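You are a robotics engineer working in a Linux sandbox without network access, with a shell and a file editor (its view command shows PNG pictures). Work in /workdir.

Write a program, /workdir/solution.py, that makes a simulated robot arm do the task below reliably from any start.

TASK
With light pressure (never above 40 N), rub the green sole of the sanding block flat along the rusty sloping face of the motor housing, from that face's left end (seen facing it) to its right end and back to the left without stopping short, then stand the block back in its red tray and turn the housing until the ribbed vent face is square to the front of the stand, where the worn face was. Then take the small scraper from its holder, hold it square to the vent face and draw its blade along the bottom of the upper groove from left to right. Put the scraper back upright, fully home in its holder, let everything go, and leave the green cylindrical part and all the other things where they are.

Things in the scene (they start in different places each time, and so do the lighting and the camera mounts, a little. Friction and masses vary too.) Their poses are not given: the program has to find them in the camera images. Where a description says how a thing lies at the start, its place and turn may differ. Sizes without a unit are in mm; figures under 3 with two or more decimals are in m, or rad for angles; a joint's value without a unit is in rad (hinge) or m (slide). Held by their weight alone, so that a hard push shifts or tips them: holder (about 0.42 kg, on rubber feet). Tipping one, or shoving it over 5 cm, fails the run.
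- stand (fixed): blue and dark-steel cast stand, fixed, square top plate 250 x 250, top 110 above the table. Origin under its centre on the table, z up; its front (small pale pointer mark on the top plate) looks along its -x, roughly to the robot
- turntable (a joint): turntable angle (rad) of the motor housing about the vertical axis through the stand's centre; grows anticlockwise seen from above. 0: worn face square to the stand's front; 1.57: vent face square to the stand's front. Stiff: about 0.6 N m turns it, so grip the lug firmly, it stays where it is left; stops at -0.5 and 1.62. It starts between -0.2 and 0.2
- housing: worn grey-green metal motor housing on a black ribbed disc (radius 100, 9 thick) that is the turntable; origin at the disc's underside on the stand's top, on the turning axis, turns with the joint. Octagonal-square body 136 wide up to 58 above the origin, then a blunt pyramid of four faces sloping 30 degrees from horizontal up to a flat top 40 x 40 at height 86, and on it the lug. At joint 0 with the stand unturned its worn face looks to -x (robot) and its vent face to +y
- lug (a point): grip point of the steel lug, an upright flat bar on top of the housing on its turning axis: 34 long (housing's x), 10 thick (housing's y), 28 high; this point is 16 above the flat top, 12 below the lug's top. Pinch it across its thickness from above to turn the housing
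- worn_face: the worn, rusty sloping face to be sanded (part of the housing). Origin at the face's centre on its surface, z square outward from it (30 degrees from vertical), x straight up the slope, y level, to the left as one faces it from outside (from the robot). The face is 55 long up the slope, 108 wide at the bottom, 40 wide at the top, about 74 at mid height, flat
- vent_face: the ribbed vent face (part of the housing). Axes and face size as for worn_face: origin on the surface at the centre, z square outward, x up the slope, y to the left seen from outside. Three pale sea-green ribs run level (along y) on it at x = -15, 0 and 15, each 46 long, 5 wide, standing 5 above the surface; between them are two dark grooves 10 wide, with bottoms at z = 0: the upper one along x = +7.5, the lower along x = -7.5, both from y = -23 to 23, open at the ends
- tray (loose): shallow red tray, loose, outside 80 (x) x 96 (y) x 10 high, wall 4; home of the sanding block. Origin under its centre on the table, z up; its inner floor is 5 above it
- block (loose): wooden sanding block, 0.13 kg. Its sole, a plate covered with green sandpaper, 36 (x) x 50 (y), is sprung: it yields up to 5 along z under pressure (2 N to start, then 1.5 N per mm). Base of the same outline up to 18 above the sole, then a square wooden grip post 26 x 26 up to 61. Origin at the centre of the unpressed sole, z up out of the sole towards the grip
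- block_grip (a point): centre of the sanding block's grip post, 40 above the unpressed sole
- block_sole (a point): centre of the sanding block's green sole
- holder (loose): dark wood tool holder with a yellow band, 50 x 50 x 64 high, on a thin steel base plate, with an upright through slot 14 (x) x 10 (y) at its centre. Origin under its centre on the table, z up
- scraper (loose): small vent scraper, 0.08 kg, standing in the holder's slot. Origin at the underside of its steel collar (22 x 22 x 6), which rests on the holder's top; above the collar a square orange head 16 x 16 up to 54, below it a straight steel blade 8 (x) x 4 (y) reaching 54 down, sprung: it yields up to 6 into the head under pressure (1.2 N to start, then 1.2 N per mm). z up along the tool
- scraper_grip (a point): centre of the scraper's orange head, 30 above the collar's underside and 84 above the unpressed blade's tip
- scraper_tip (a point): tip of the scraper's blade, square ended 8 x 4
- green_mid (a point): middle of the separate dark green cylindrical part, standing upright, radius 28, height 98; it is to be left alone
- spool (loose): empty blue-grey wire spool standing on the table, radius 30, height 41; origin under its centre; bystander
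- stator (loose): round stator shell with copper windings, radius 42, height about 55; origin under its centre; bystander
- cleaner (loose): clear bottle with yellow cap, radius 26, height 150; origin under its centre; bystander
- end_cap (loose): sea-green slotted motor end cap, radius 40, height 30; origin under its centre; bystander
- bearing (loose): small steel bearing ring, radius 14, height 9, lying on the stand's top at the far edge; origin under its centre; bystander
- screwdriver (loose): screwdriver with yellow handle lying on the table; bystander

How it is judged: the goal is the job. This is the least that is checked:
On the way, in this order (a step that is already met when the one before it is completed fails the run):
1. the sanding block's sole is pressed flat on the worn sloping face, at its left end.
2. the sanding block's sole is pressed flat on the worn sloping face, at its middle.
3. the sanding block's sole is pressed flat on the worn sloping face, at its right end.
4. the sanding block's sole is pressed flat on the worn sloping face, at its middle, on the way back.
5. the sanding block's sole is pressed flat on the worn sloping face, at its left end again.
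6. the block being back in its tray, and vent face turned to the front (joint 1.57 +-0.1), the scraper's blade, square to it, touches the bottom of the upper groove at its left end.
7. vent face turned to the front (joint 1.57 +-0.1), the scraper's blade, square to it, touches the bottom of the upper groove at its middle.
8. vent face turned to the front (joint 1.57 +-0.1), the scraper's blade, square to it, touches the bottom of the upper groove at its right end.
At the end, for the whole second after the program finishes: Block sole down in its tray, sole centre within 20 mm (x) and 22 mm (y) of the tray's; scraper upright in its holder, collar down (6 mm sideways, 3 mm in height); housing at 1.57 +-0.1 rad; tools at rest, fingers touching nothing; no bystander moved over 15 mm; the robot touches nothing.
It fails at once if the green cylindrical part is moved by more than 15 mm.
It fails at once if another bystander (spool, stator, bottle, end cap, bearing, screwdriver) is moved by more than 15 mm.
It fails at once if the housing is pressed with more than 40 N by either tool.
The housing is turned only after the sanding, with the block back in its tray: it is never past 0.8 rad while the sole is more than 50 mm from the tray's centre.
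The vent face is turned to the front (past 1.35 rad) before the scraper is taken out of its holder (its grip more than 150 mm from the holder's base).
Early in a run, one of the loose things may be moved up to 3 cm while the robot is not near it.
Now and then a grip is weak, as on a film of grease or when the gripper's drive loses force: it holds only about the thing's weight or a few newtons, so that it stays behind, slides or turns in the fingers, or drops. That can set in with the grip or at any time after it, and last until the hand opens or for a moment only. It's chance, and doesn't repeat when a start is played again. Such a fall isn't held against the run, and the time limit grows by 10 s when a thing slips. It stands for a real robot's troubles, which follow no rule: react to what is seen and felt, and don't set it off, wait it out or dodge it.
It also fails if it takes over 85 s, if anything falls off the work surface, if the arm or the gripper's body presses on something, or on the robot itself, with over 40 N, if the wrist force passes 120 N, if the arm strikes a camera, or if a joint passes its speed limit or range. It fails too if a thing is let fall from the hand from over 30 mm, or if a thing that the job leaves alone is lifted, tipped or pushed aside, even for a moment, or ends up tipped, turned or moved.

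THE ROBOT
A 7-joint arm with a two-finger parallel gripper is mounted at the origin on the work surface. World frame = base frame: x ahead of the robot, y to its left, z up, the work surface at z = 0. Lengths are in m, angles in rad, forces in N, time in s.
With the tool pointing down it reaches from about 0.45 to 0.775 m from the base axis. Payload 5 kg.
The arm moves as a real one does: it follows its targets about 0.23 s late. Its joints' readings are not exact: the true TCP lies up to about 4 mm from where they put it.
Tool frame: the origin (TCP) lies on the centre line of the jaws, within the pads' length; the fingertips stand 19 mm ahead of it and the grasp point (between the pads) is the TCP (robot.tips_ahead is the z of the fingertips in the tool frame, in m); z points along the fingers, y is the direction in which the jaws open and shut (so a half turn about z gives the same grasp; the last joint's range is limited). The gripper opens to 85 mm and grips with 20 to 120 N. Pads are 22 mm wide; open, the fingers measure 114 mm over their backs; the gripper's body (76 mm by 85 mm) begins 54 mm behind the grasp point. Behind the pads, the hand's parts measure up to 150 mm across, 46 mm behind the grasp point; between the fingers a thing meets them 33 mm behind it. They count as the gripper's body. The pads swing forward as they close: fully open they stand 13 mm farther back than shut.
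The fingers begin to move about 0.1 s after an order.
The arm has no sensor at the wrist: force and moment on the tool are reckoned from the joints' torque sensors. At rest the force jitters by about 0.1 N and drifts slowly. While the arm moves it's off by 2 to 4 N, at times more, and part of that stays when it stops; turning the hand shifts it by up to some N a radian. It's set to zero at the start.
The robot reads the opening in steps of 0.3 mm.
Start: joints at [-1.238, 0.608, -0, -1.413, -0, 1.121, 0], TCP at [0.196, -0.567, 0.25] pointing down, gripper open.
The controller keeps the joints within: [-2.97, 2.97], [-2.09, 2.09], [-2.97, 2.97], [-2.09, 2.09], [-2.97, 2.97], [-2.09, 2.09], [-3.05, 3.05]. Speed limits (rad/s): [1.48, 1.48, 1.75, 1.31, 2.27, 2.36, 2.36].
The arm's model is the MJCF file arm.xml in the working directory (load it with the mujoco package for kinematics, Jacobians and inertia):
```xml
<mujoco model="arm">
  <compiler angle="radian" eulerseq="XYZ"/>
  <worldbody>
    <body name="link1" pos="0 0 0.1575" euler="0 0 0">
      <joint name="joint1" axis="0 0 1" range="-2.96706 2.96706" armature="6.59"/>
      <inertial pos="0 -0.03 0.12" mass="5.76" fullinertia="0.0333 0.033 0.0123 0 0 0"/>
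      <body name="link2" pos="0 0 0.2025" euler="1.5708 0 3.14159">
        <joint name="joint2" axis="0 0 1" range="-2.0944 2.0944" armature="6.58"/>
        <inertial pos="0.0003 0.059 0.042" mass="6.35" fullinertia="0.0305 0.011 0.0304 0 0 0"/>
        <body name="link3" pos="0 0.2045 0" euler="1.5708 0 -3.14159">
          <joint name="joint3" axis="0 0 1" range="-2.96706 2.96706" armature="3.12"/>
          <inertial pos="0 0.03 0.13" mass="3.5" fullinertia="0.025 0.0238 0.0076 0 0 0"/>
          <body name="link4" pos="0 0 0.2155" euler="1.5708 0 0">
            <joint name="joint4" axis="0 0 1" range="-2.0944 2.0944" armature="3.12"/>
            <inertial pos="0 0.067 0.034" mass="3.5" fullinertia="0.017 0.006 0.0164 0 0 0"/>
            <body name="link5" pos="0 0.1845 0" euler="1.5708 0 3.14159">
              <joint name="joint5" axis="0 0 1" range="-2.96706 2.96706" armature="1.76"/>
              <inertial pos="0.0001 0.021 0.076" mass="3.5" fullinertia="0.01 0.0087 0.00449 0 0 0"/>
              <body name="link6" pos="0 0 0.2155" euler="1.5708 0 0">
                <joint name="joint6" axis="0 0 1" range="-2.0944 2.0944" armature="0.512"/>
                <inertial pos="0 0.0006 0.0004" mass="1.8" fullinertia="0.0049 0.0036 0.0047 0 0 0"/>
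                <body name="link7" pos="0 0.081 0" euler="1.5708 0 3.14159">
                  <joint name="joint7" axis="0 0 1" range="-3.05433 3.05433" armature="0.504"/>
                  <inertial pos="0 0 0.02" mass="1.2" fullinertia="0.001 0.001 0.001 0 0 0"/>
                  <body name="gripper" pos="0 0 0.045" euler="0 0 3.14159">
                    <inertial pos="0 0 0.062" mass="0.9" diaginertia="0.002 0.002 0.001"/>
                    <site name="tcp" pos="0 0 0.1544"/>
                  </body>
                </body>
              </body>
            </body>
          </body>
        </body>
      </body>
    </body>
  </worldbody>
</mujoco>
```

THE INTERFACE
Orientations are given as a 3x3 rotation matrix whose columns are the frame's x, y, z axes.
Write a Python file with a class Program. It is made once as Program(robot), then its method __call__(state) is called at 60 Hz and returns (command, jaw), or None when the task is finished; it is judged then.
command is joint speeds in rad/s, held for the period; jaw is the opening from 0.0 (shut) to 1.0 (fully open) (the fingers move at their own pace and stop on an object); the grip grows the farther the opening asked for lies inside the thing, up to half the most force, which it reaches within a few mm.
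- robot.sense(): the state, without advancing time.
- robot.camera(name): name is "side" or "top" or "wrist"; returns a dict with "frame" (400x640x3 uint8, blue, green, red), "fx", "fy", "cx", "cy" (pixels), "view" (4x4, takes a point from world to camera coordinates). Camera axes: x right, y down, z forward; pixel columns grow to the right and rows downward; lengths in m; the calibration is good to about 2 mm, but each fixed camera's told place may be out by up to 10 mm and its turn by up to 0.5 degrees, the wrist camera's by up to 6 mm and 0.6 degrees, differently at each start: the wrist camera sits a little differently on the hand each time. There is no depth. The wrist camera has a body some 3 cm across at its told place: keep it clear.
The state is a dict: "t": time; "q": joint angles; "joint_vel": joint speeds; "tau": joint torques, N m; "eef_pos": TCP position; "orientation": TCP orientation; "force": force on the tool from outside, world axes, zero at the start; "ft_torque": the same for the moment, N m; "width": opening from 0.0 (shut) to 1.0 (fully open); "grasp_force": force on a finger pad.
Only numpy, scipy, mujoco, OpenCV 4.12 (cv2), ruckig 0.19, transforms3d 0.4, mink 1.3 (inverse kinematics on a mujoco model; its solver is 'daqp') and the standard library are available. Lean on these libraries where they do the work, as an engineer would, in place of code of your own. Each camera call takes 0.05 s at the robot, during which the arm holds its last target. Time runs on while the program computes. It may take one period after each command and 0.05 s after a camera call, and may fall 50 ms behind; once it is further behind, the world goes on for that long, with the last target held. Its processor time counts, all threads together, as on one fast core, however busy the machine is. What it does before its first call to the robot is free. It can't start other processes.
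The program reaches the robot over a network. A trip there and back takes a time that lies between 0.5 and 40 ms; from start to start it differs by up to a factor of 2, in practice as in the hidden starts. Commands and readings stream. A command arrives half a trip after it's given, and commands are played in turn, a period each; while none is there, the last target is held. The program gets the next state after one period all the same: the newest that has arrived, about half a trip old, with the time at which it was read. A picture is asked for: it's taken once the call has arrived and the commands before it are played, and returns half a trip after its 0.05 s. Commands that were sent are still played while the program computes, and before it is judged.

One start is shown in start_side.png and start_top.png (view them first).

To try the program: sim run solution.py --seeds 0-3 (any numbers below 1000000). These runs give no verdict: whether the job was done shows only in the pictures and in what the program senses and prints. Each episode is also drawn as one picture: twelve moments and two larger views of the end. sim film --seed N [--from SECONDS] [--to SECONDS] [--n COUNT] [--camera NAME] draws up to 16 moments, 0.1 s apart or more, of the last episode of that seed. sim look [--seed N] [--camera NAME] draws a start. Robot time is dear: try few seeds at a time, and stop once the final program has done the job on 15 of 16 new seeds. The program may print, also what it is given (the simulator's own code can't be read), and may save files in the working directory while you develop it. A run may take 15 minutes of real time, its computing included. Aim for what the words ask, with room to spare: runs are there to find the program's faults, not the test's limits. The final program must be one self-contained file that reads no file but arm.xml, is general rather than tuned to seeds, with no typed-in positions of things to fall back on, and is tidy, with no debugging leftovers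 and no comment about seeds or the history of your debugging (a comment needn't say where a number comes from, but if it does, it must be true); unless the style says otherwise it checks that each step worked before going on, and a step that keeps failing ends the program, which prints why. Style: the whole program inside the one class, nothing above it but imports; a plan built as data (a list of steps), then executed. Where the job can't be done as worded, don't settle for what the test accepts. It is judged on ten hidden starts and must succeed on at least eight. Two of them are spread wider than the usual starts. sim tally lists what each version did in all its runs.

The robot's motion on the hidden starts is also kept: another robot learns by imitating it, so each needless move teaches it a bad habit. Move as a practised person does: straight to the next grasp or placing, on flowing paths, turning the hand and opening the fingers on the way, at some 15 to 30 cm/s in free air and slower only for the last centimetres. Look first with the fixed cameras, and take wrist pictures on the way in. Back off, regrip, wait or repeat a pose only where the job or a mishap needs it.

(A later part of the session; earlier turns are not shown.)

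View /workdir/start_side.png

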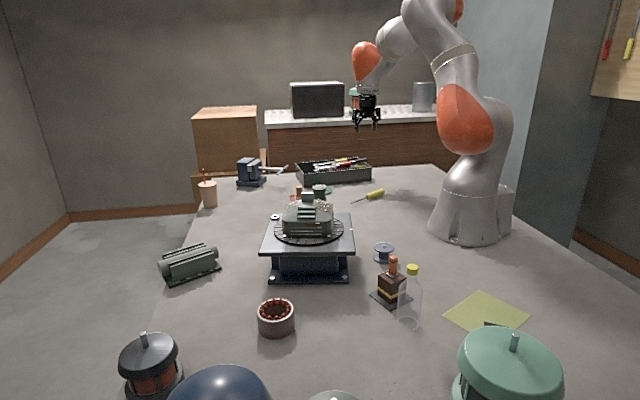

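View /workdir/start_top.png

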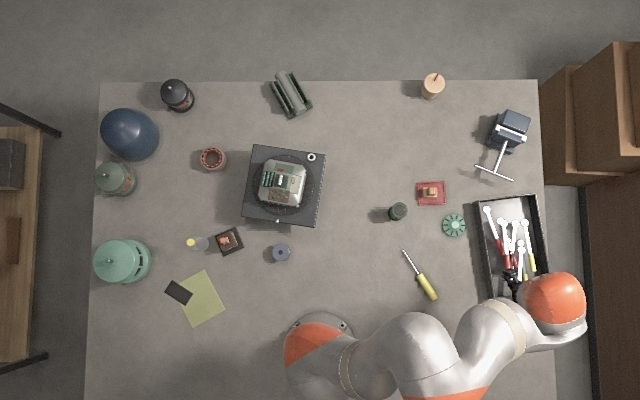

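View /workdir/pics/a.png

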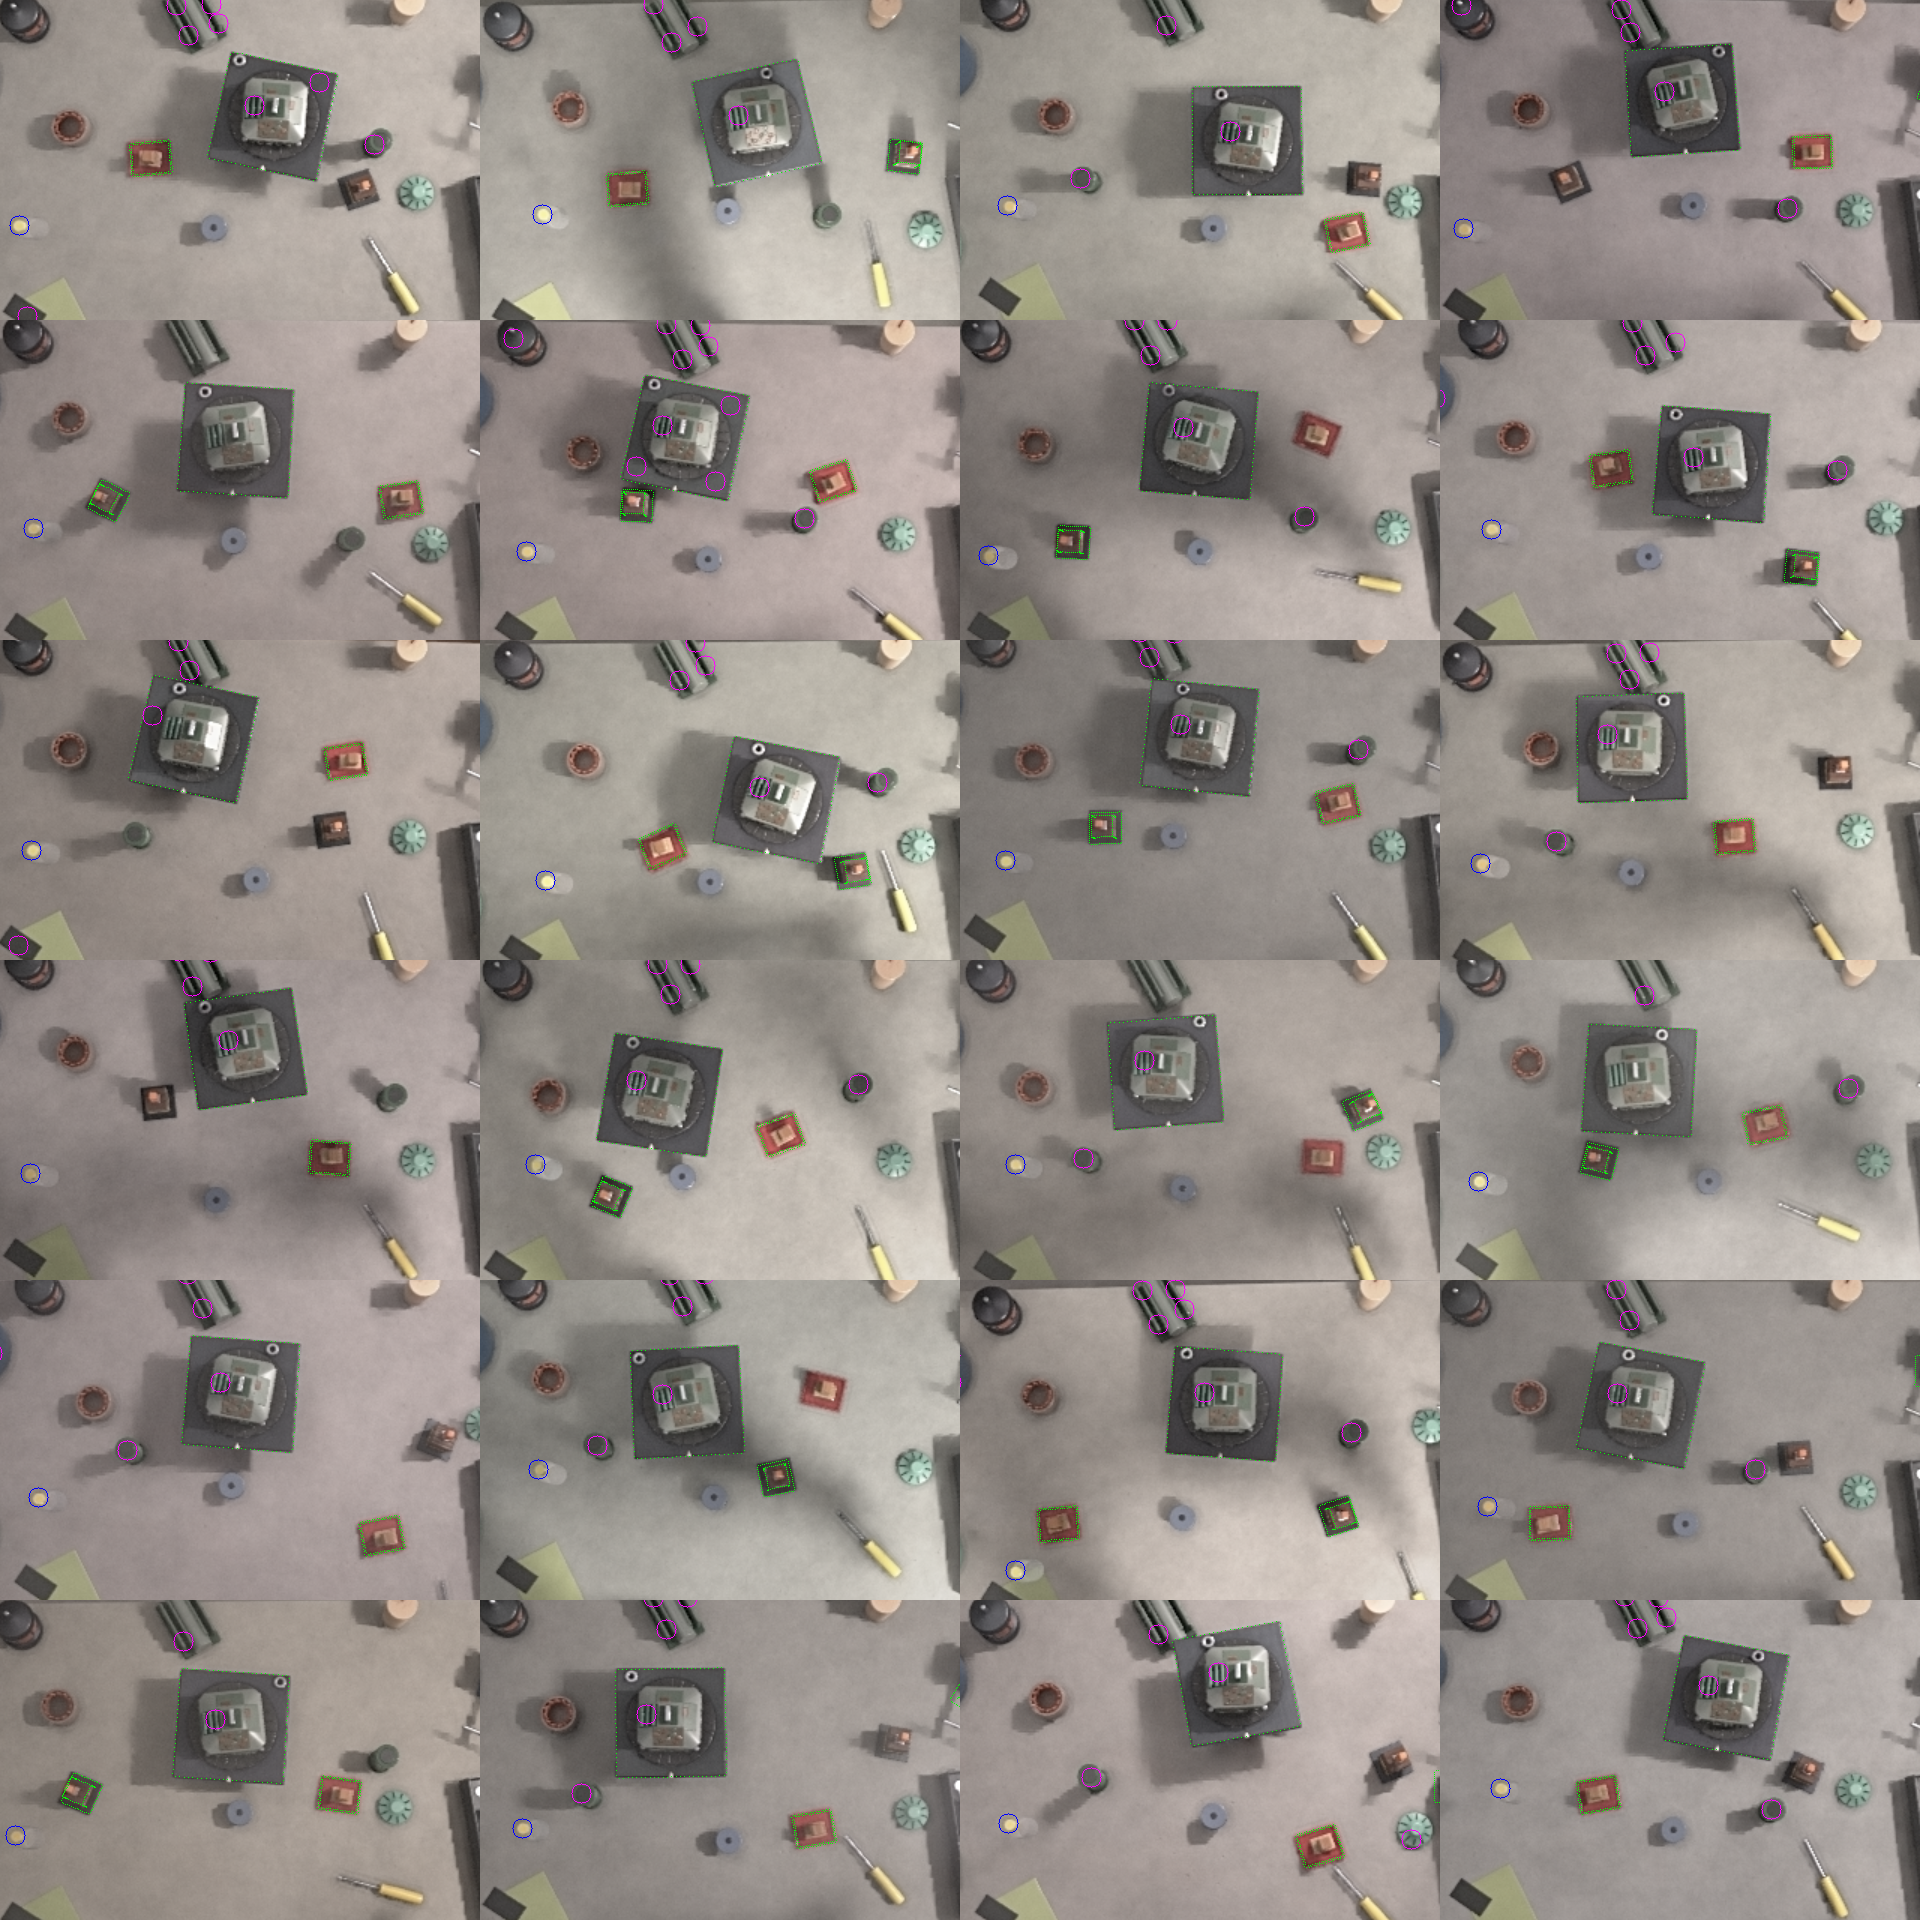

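```bash
cd /workdir; cat > dev/t5.py <<'E'
import sys,glob; sys.path.insert(0,'.')
from solution import *; import pickle
np.set_printoptions(precision=2,suppress=True,linewidth=200)
s=Program(None)
H=[(.474,-.285),(.54,-.422),(.486,-.371),(.495,.253),(.495,.295),(.483,.21),(.396,.292),(.348,-.27),(.474,-.235),(.363,-.295),(.447,.217),(.612,-.375),(.555,.195),(.366,.253),(.567,-.378),(.429,.214),(.528,-.438),(.438,-.113),(.366,-.315),(.516,-.272),(.492,.367),(.57,-.444),(.525,-.435),(.498,-.3)]
ims=[]
for k in range(24):
    pic=pickle.load(open(f'data/p{k:02d}.pkl','rb'))['top']; t=s.tints(pic)
    a=np.linspace(0,6.28,24)
    def ring(r,z):
        p=s.project(pic,np.c_[H[k][0]+r*np.cos(a),H[k][1]+r*np.sin(a),z+0*a]); return cv2.remap(t,np.float32(p[None]),None,1)[0].mean(0)
    print(k,ring(.005,.11),ring(.018,.06),ring(.034,.02),ring(.07,0))
    if k in (1,4,8,12,16,20,21,22): ims.append(np.hstack([np.uint8(np.clip(128+g*t[60:330,120:600,i],0,255)) for i,g in enumerate((600,600,120))]))
cv2.imwrite('pics/a.png',np.vstack(ims))
E
python dev/t5.py
```

View /workdir/pics/a.png

```text
0 [0.18 0.11 0.21] [ 0.16  0.08 -0.26] [ 0.05  0.02 -0.45] [-0.02  0.    0.25]
1 [0.22 0.1  0.44] [0.17 0.05 0.02] [ 0.07  0.01 -0.12] [-0.   -0.02  0.43]
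2 [ 0.25  0.09 -0.03] [ 0.17  0.05 -0.03] [ 0.08  0.01 -0.28] [-0.    0.    0.43]
3 [0.2  0.11 0.29] [ 0.17  0.09 -0.13] [ 0.08  0.02 -0.36] [ 0.01 -0.01  0.26]
4 [0.19 0.07 0.4 ] [0.13 0.04 0.08] [ 0.06 -0.01 -0.09] [ 0.   -0.02  0.36]
5 [0.22 0.07 0.27] [ 0.18  0.06 -0.19] [ 0.08  0.02 -0.54] [ 0.   -0.02  0.01]
6 [0.24 0.08 0.2 ] [ 0.2   0.08 -0.27] [ 0.08  0.02 -0.43] [ 0.   -0.01  0.3 ]
7 [0.21 0.13 0.16] [ 0.19  0.09 -0.28] [ 0.08  0.02 -0.62] [-0.    0.    0.24]
8 [0.18 0.08 0.59] [0.17 0.06 0.17] [ 0.07  0.01 -0.17] [-0.   -0.02  0.65]
9 [0.17 0.08 0.35] [ 0.15  0.05 -0.05] [ 0.06 -0.01 -0.31] [-0.02  0.    0.3 ]
10 [0.23 0.07 0.22] [ 0.17  0.05 -0.24] [ 0.04  0.01 -0.33] [-0.01 -0.    0.12]
11 [0.19 0.1  0.4 ] [ 0.19  0.07 -0.04] [ 0.1   0.03 -0.33] [-0.01 -0.01  0.39]
12 [0.24 0.1  0.42] [ 0.18  0.08 -0.06] [ 0.09  0.03 -0.46] [ 0.   -0.01  0.31]
13 [0.23 0.09 0.28] [ 0.18  0.06 -0.18] [ 0.08 -0.   -0.47] [ 0.   -0.01  0.31]
14 [0.17 0.09 0.4 ] [0.14 0.05 0.11] [ 0.06  0.01 -0.08] [-0.    0.    0.43]
15 [0.23 0.06 0.11] [ 0.18  0.05 -0.36] [ 0.06  0.01 -0.54] [-0.01 -0.02 -0.01]
16 [0.22 0.08 0.02] [ 0.11  0.04 -0.07] [ 0.05  0.01 -0.22] [ 0.   -0.01  0.25]
17 [0.22 0.08 0.14] [ 0.18  0.06 -0.44] [ 0.03 -0.01 -0.54] [-0.02 -0.    0.18]
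18 [0.22 0.09 0.28] [ 0.18  0.07 -0.11] [ 0.08  0.01 -0.45] [-0.    0.    0.46]
19 [0.24 0.08 0.18] [ 0.17  0.04 -0.12] [ 0.05 -0.01 -0.3 ] [-0.02 -0.02  0.26]
20 [0.2  0.07 0.39] [ 0.15  0.05 -0.05] [ 0.07  0.01 -0.18] [-0.    0.    0.36]
21 [0.18 0.08 0.27] [0.09 0.03 0.06] [ 0.04  0.01 -0.02] [ 0.   -0.    0.32]
22 [ 0.24  0.14 -0.11] [ 0.15  0.06 -0.35] [ 0.06  0.   -0.49] [ 0.01 -0.01  0.19]
23 [0.26 0.09 0.06] [ 0.17  0.05 -0.22] [ 0.08 -0.   -0.47] [-0.   -0.02  0.25]
```

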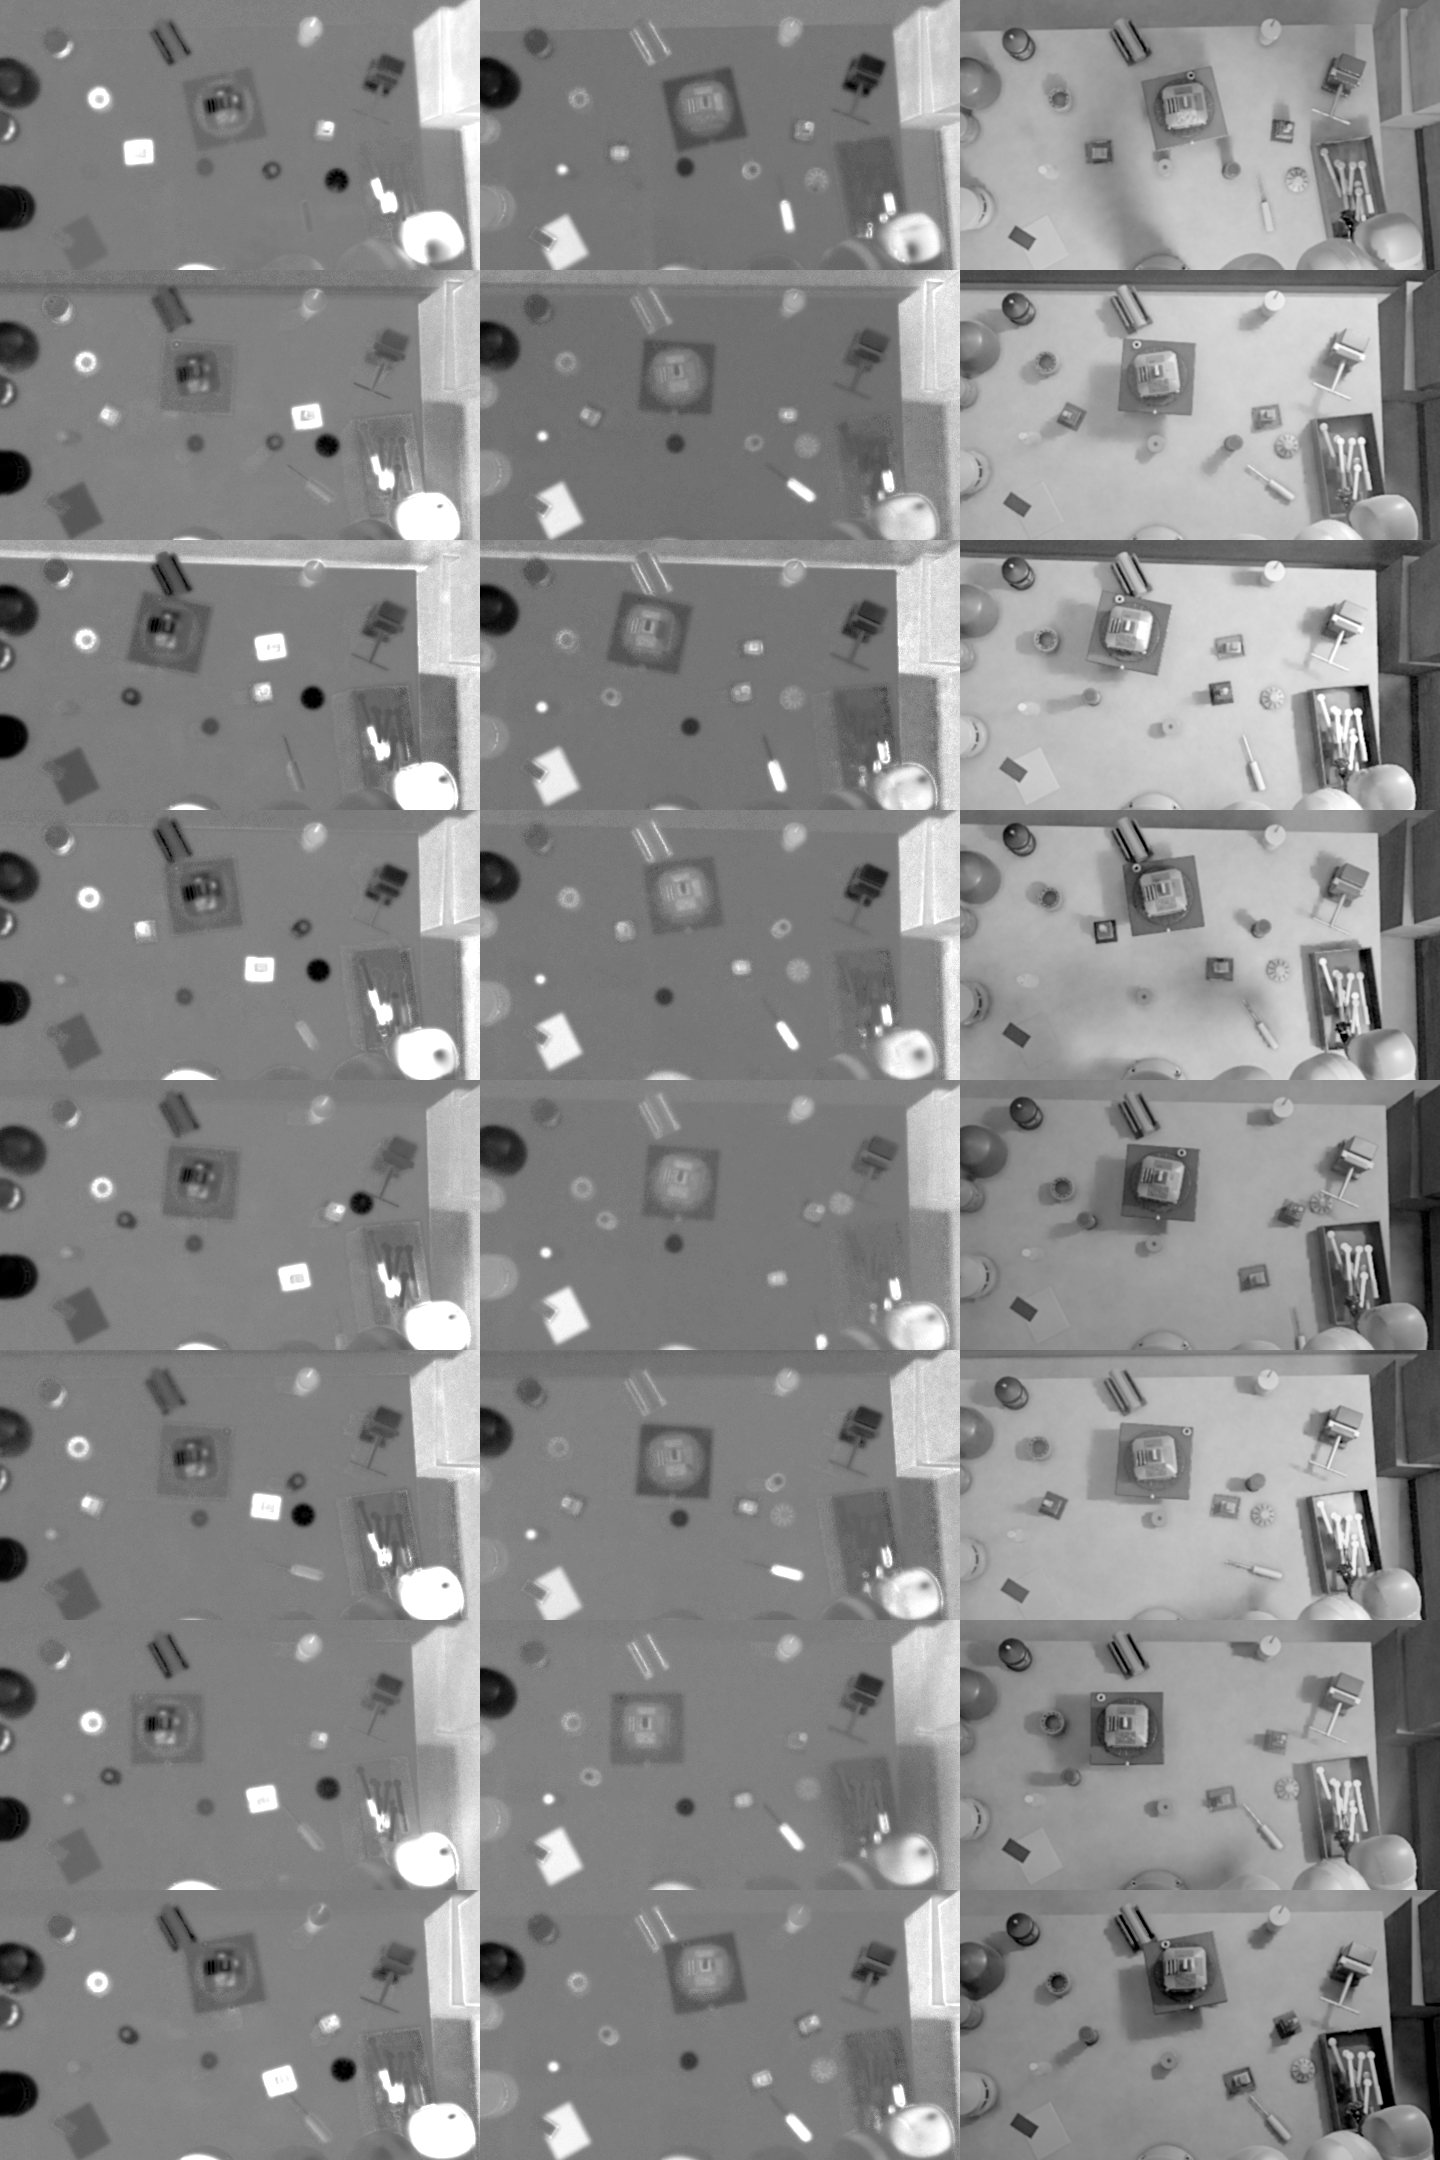

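```bash
cd /workdir; python - <<'E'
s=open('solution.py').read()
a=s.index("    def spots("); b=s.index("    @staticmethod\n    def tints")
s=s[:a]+'''    def spot(self, pic, name):
        """Where (x, y) within the arm's reach the top picture best shows a thing's rings of colour, or None."""
        height, rings = self.COLOUR_RINGS[name]
        cell, corner = rings[-1][1] / 20, np.array([0.1, -0.7])
        size = int(0.8 / cell), int(1.4 / cell)
        lens = np.array([[pic["fx"], 0, pic["cx"]], [0, pic["fy"], pic["cy"]], [0, 0, 1]])
        plane = np.array([[cell, 0, corner[0]], [0, cell, corner[1]], [0, 0, height], [0, 0, 1]])
        red, yellow = cv2.split(cv2.warpPerspective(self.tints(pic), lens @ pic["view"][:3] @ plane, size,
                                                    flags=cv2.WARP_INVERSE_MAP | cv2.INTER_LINEAR))
        radius = np.hypot(*np.mgrid[-20:21, -20:21]) * cell
        likeness = []
        for inner, outer, *colour in rings:
            mask = np.float32((radius >= inner) & (radius <= outer))
            tolerance = 0.02 + 0.45 * np.hypot(*colour)
            alike = np.exp(-0.5 * ((red - colour[0]) ** 2 + (yellow - colour[1]) ** 2) / float(tolerance) ** 2)
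            likeness.append(cv2.filter2D(alike, -1, mask / mask.sum()))
        places = corner + cell * np.dstack(np.meshgrid(range(size[0]), range(size[1])))
        score = np.prod(likeness, axis=0) * (np.linalg.norm(places, axis=2) < 0.85)
        best = np.unravel_index(np.argmax(score), score.shape)
        self.DBG = score[best], np.max(score * (np.linalg.norm(places - places[best], axis=2) > 0.08))
        return places[best] if score[best] > 0.05 else None

'''+s[b:]
s=s.replace('''    TRIES = 4
''','''    TRIES = 4
    # How things look from above: height, and rings of (inner radius, outer radius, redness, yellowness).
    COLOUR_RINGS = {
        "stand": (0.12, [(0, 0.06, -0.03, 0.03), (0.105, 0.122, -0.02, -0.06), (0.18, 0.2, 0, 0)]),
        "tray": (0.01, [(0, 0.014, 0.2, 0.1), (0.03, 0.04, 0.42, -0.02), (0.066, 0.08, 0, 0)]),
        "holder": (0.07, [(0, 0.012, 0.21, 0.09), (0.012, 0.024, 0.16, 0.06), (0.046, 0.065, 0, 0)]),
        "green": (0.07, [(0, 0.016, -0.06, 0.02), (0.016, 0.027, -0.11, 0.05), (0.04, 0.06, 0, 0)]),
        "bottle": (0.15, [(0, 0.011, 0.02, 0.3), (0.024, 0.05, 0, 0)])}
''')
s=s.replace('''"""Redness, yellowness and lightness of each pixel,''','''"""Redness and yellowness of each pixel,''').replace("[[0, -1, 1], [-1, 1, 0], [1 / 3] * 3]","[[0, -1, 1], [-1, 1, 0]]").replace(".tolist(), 0))",".tolist(), 0, 0))").replace("lambda red, yellow, light","lambda red, yellow")
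a=s.index("            guesses = [[self.frame((*xy"); b=s.index("        self.at[\"housing\"] = self.at[\"stand\"]")
s=s[:a]+'''            xy = self.spot(pic, name)
            if xy is None:
                raise self.Mishap(f"the {name} is not to be seen from above")
            guesses = [self.frame((*xy, height), (0, 0, yaw)) for yaw in np.linspace(-spread, spread, 21)]
            pose, _ = self.complete(self.fit(pic, name, guesses, reach, (0.02, 0.02, 1e-4, 1e-4, 1e-4, 0.1)))
            self.at[name] = self.levelled(pose)
'''+s[b:]
s=s.replace("for xy in self.spots(pic, name)]","if (xy := self.spot(pic, name)) is not None]")
open('solution.py','w').write(s)
s=open('dev/t4.py').read()
s=s.replace("ims=[];V","    def spot(s,*a):\n        r=super().spot(*a); s.q.append('[%s %.2f/%.2f]'%(a[1][:2],*s.DBG)); return r\nims=[];V").replace("round(s.awk","float(round(s.awk").replace("n),1))","n),1)))").replace(",*[np.r_[s.at[n][:2,3],s.yaw(s.at[n])] for n in ('stand','tray','holder')],len(s.posts))",",end=' ')")
open('dev/t4.py','w').write(s)
E
OMP_NUM_THREADS=1 python dev/t4.py
```

View /workdir/pics/a.png

```text
p00 0.3 pa0.95 [st 0.20/0.20] st0.13 [tr 0.61/0.18] tr0.62 [ho 0.41/0.36] ho0.58 [gr 0.35/0.19] [bo 0.44/0.38]        [(15, 0, 0.0), (15, -1, 0.0)]
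p01 0.34 pa0.97 [st 0.28/0.17] st0.84 [tr 0.58/0.25] tr0.58 [ho 0.41/0.31] ho0.71 [gr 0.46/0.22] [bo 0.56/0.44]        [(15, 0, 0.0), (15, -1, 0.0)]
p02 0.31 pa0.97 [st 0.42/0.27] st0.95 [tr 0.78/0.36] tr0.62 [ho 0.71/0.45] ho0.60 [gr 0.61/0.27] [bo 0.71/0.61]        [(15, 0, 1.3), (15, -1, 0.0)]
p03 0.32 pa0.99 [st 0.26/0.20] st0.94 [tr 0.43/0.32] tr0.56 [ho 0.59/0.42] ho0.57 [gr 0.65/0.17] [bo 0.74/0.62]        [(15, 0, 0.0), (15, -1, 0.0)]
p04 0.28 pa0.97 [st 0.19/0.11] st0.98 [tr 0.30/0.10] tr0.58 [ho 0.30/0.20] ho0.74 [gr 0.27/0.15] [bo 0.48/0.32]        [(15, 0, 0.0), (15, -1, 0.0)]
p05 0.27 pa0.97 [st 0.14/0.08] st0.93 [tr 0.26/0.13] tr0.62 [ho 0.32/0.19] ho0.73 [gr 0.29/0.22] [bo 0.43/0.38]        [(15, 0, 0.0), (15, -1, 23.5)]
p06 0.31 pa0.73 [st 0.37/0.22] st1.00 [tr 0.72/0.30] tr0.46 [ho 0.64/0.48] ho0.61 [gr 0.74/0.33] [bo 0.73/0.72]        [(15, 0, 0.0), (15, 1, 0.0)]
p07 0.3 pa0.96 [st 0.40/0.27] st0.99 [tr 0.74/0.34] tr0.66 [ho 0.73/0.52] ho0.63 [gr 0.65/0.29] [bo 0.81/0.62]        [(15, 0, 0.0), (15, 1, 0.0)]
p08 0.28 pa0.99 [st 0.17/0.16] st0.25 [tr 0.50/0.18] tr0.69 [ho 0.49/0.29] ho0.74 [gr 0.42/0.15] [bo 0.54/0.50]        [(15, 0, 0.0), (15, -1, 0.0)]
p09 0.29 pa0.97 [st 0.19/0.18] st0.13 [tr 0.49/0.16] tr0.64 [ho 0.43/0.31] ho0.75 [gr 0.29/0.18] [bo 0.41/0.29]        [(15, 0, 0.0), (15, 1, 0.0)]
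p10 0.3 pa0.97 [st 0.34/0.27] st0.89 [tr 0.76/0.25] tr0.62 [ho 0.59/0.45] ho0.69 [gr 0.55/0.22] [bo 0.68/0.61]        [(15, 0, 0.0), (15, -1, 0.0)]
p11 0.32 pa0.94 [st 0.32/0.24] st0.93 [tr 0.71/0.30] tr0.64 [ho 0.61/0.42] ho0.62 [gr 0.57/0.19] [bo 0.65/0.59]        [(15, 0, 0.0), (15, -1, 0.0)]
p12 0.26 pa0.94 [st 0.26/0.18] st0.96 [tr 0.62/0.28] tr0.61 [ho 0.62/0.43] ho0.48 [gr 0.59/0.17] [bo 0.66/0.62]        [(15, 0, 1.9), (15, -1, 0.0)]
p13 0.27 pa0.97 [st 0.38/0.22] st0.99 [tr 0.54/0.33] tr0.67 [ho 0.61/0.41] ho0.80 [gr 0.50/0.35] [bo 0.70/0.67]        [(15, 0, 0.0), (15, -1, 0.0)]
p14 0.28 pa0.86 [st 0.42/0.24] st0.80 [tr 0.81/0.26] tr0.58 [ho 0.62/0.47] ho0.59 [gr 0.74/0.30] [bo 0.77/0.71]        [(15, 0, 0.0), (15, -1, 0.0)]
p15 0.27 pa0.97 [st 0.31/0.23] st0.97 [tr 0.67/0.19] tr0.57 [ho 0.54/0.38] ho0.56 [gr 0.46/0.27] [bo 0.60/0.56]        [(15, 0, 0.0), (15, -1, 17.4)]
p16 0.26 pa0.95 [st 0.34/0.18] st1.00 [tr 0.59/0.19] tr0.61 [ho 0.42/0.37] ho0.69 [gr 0.64/0.33] [bo 0.76/0.67]        [(15, 0, 0.0), (15, -1, 0.0)]
p17 0.27 pa0.97 [st 0.16/0.16] st0.16 [tr 0.48/0.16] tr0.46 [ho 0.37/0.32] ho0.68 [gr 0.25/0.16] [bo 0.36/0.32]        [(15, 0, 0.0), (15, 1, 24.9)]
p18 0.25 pa0.97 [st 0.39/0.26] st0.99 [tr 0.68/0.29] tr0.61 [ho 0.71/0.51] ho0.70 [gr 0.65/0.28] [bo 0.48/0.43]        [(15, 0, 0.0), (15, 1, 0.0)]
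p19 0.29 pa0.96 [st 0.20/0.14] st0.94 [tr 0.50/0.13] tr0.59 [ho 0.30/0.25] ho0.59 [gr 0.34/0.14] [bo 0.45/0.37]        [(15, 0, 0.0), (15, -1, 0.0)]
p20 0.3 pa0.97 [st 0.42/0.26] st0.79 [tr 0.83/0.19] tr0.57 [ho 0.68/0.43] ho0.74 [gr 0.63/0.34] [bo 0.72/0.67]        [(15, 0, 0.0), (15, -1, 0.0)]
p21 0.28 pa0.97 [st 0.40/0.24] st0.94 [tr 0.79/0.34] tr0.75 [ho 0.52/0.44] ho0.60 [gr 0.67/0.28] [bo 0.83/0.62]        [(15, 0, 0.0), (15, -1, 0.0)]
p22 0.26 pa0.99 [st 0.36/0.21] st0.90 [tr 0.55/0.36] tr0.60 [ho 0.61/0.46] ho0.67 [gr 0.66/0.27] [bo 0.78/0.68]        [(15, 0, 0.0), (15, -1, 0.0)]
p23 0.27 pa0.99 [st 0.30/0.17] st0.96 [tr 0.53/0.24] tr0.58 [ho 0.46/0.38] ho0.57 [gr 0.51/0.21] [bo 0.60/0.59]        [(15, 0, 0.0), (15, -1, 1.5)]
[-0.734 -0.274  0.024]
```

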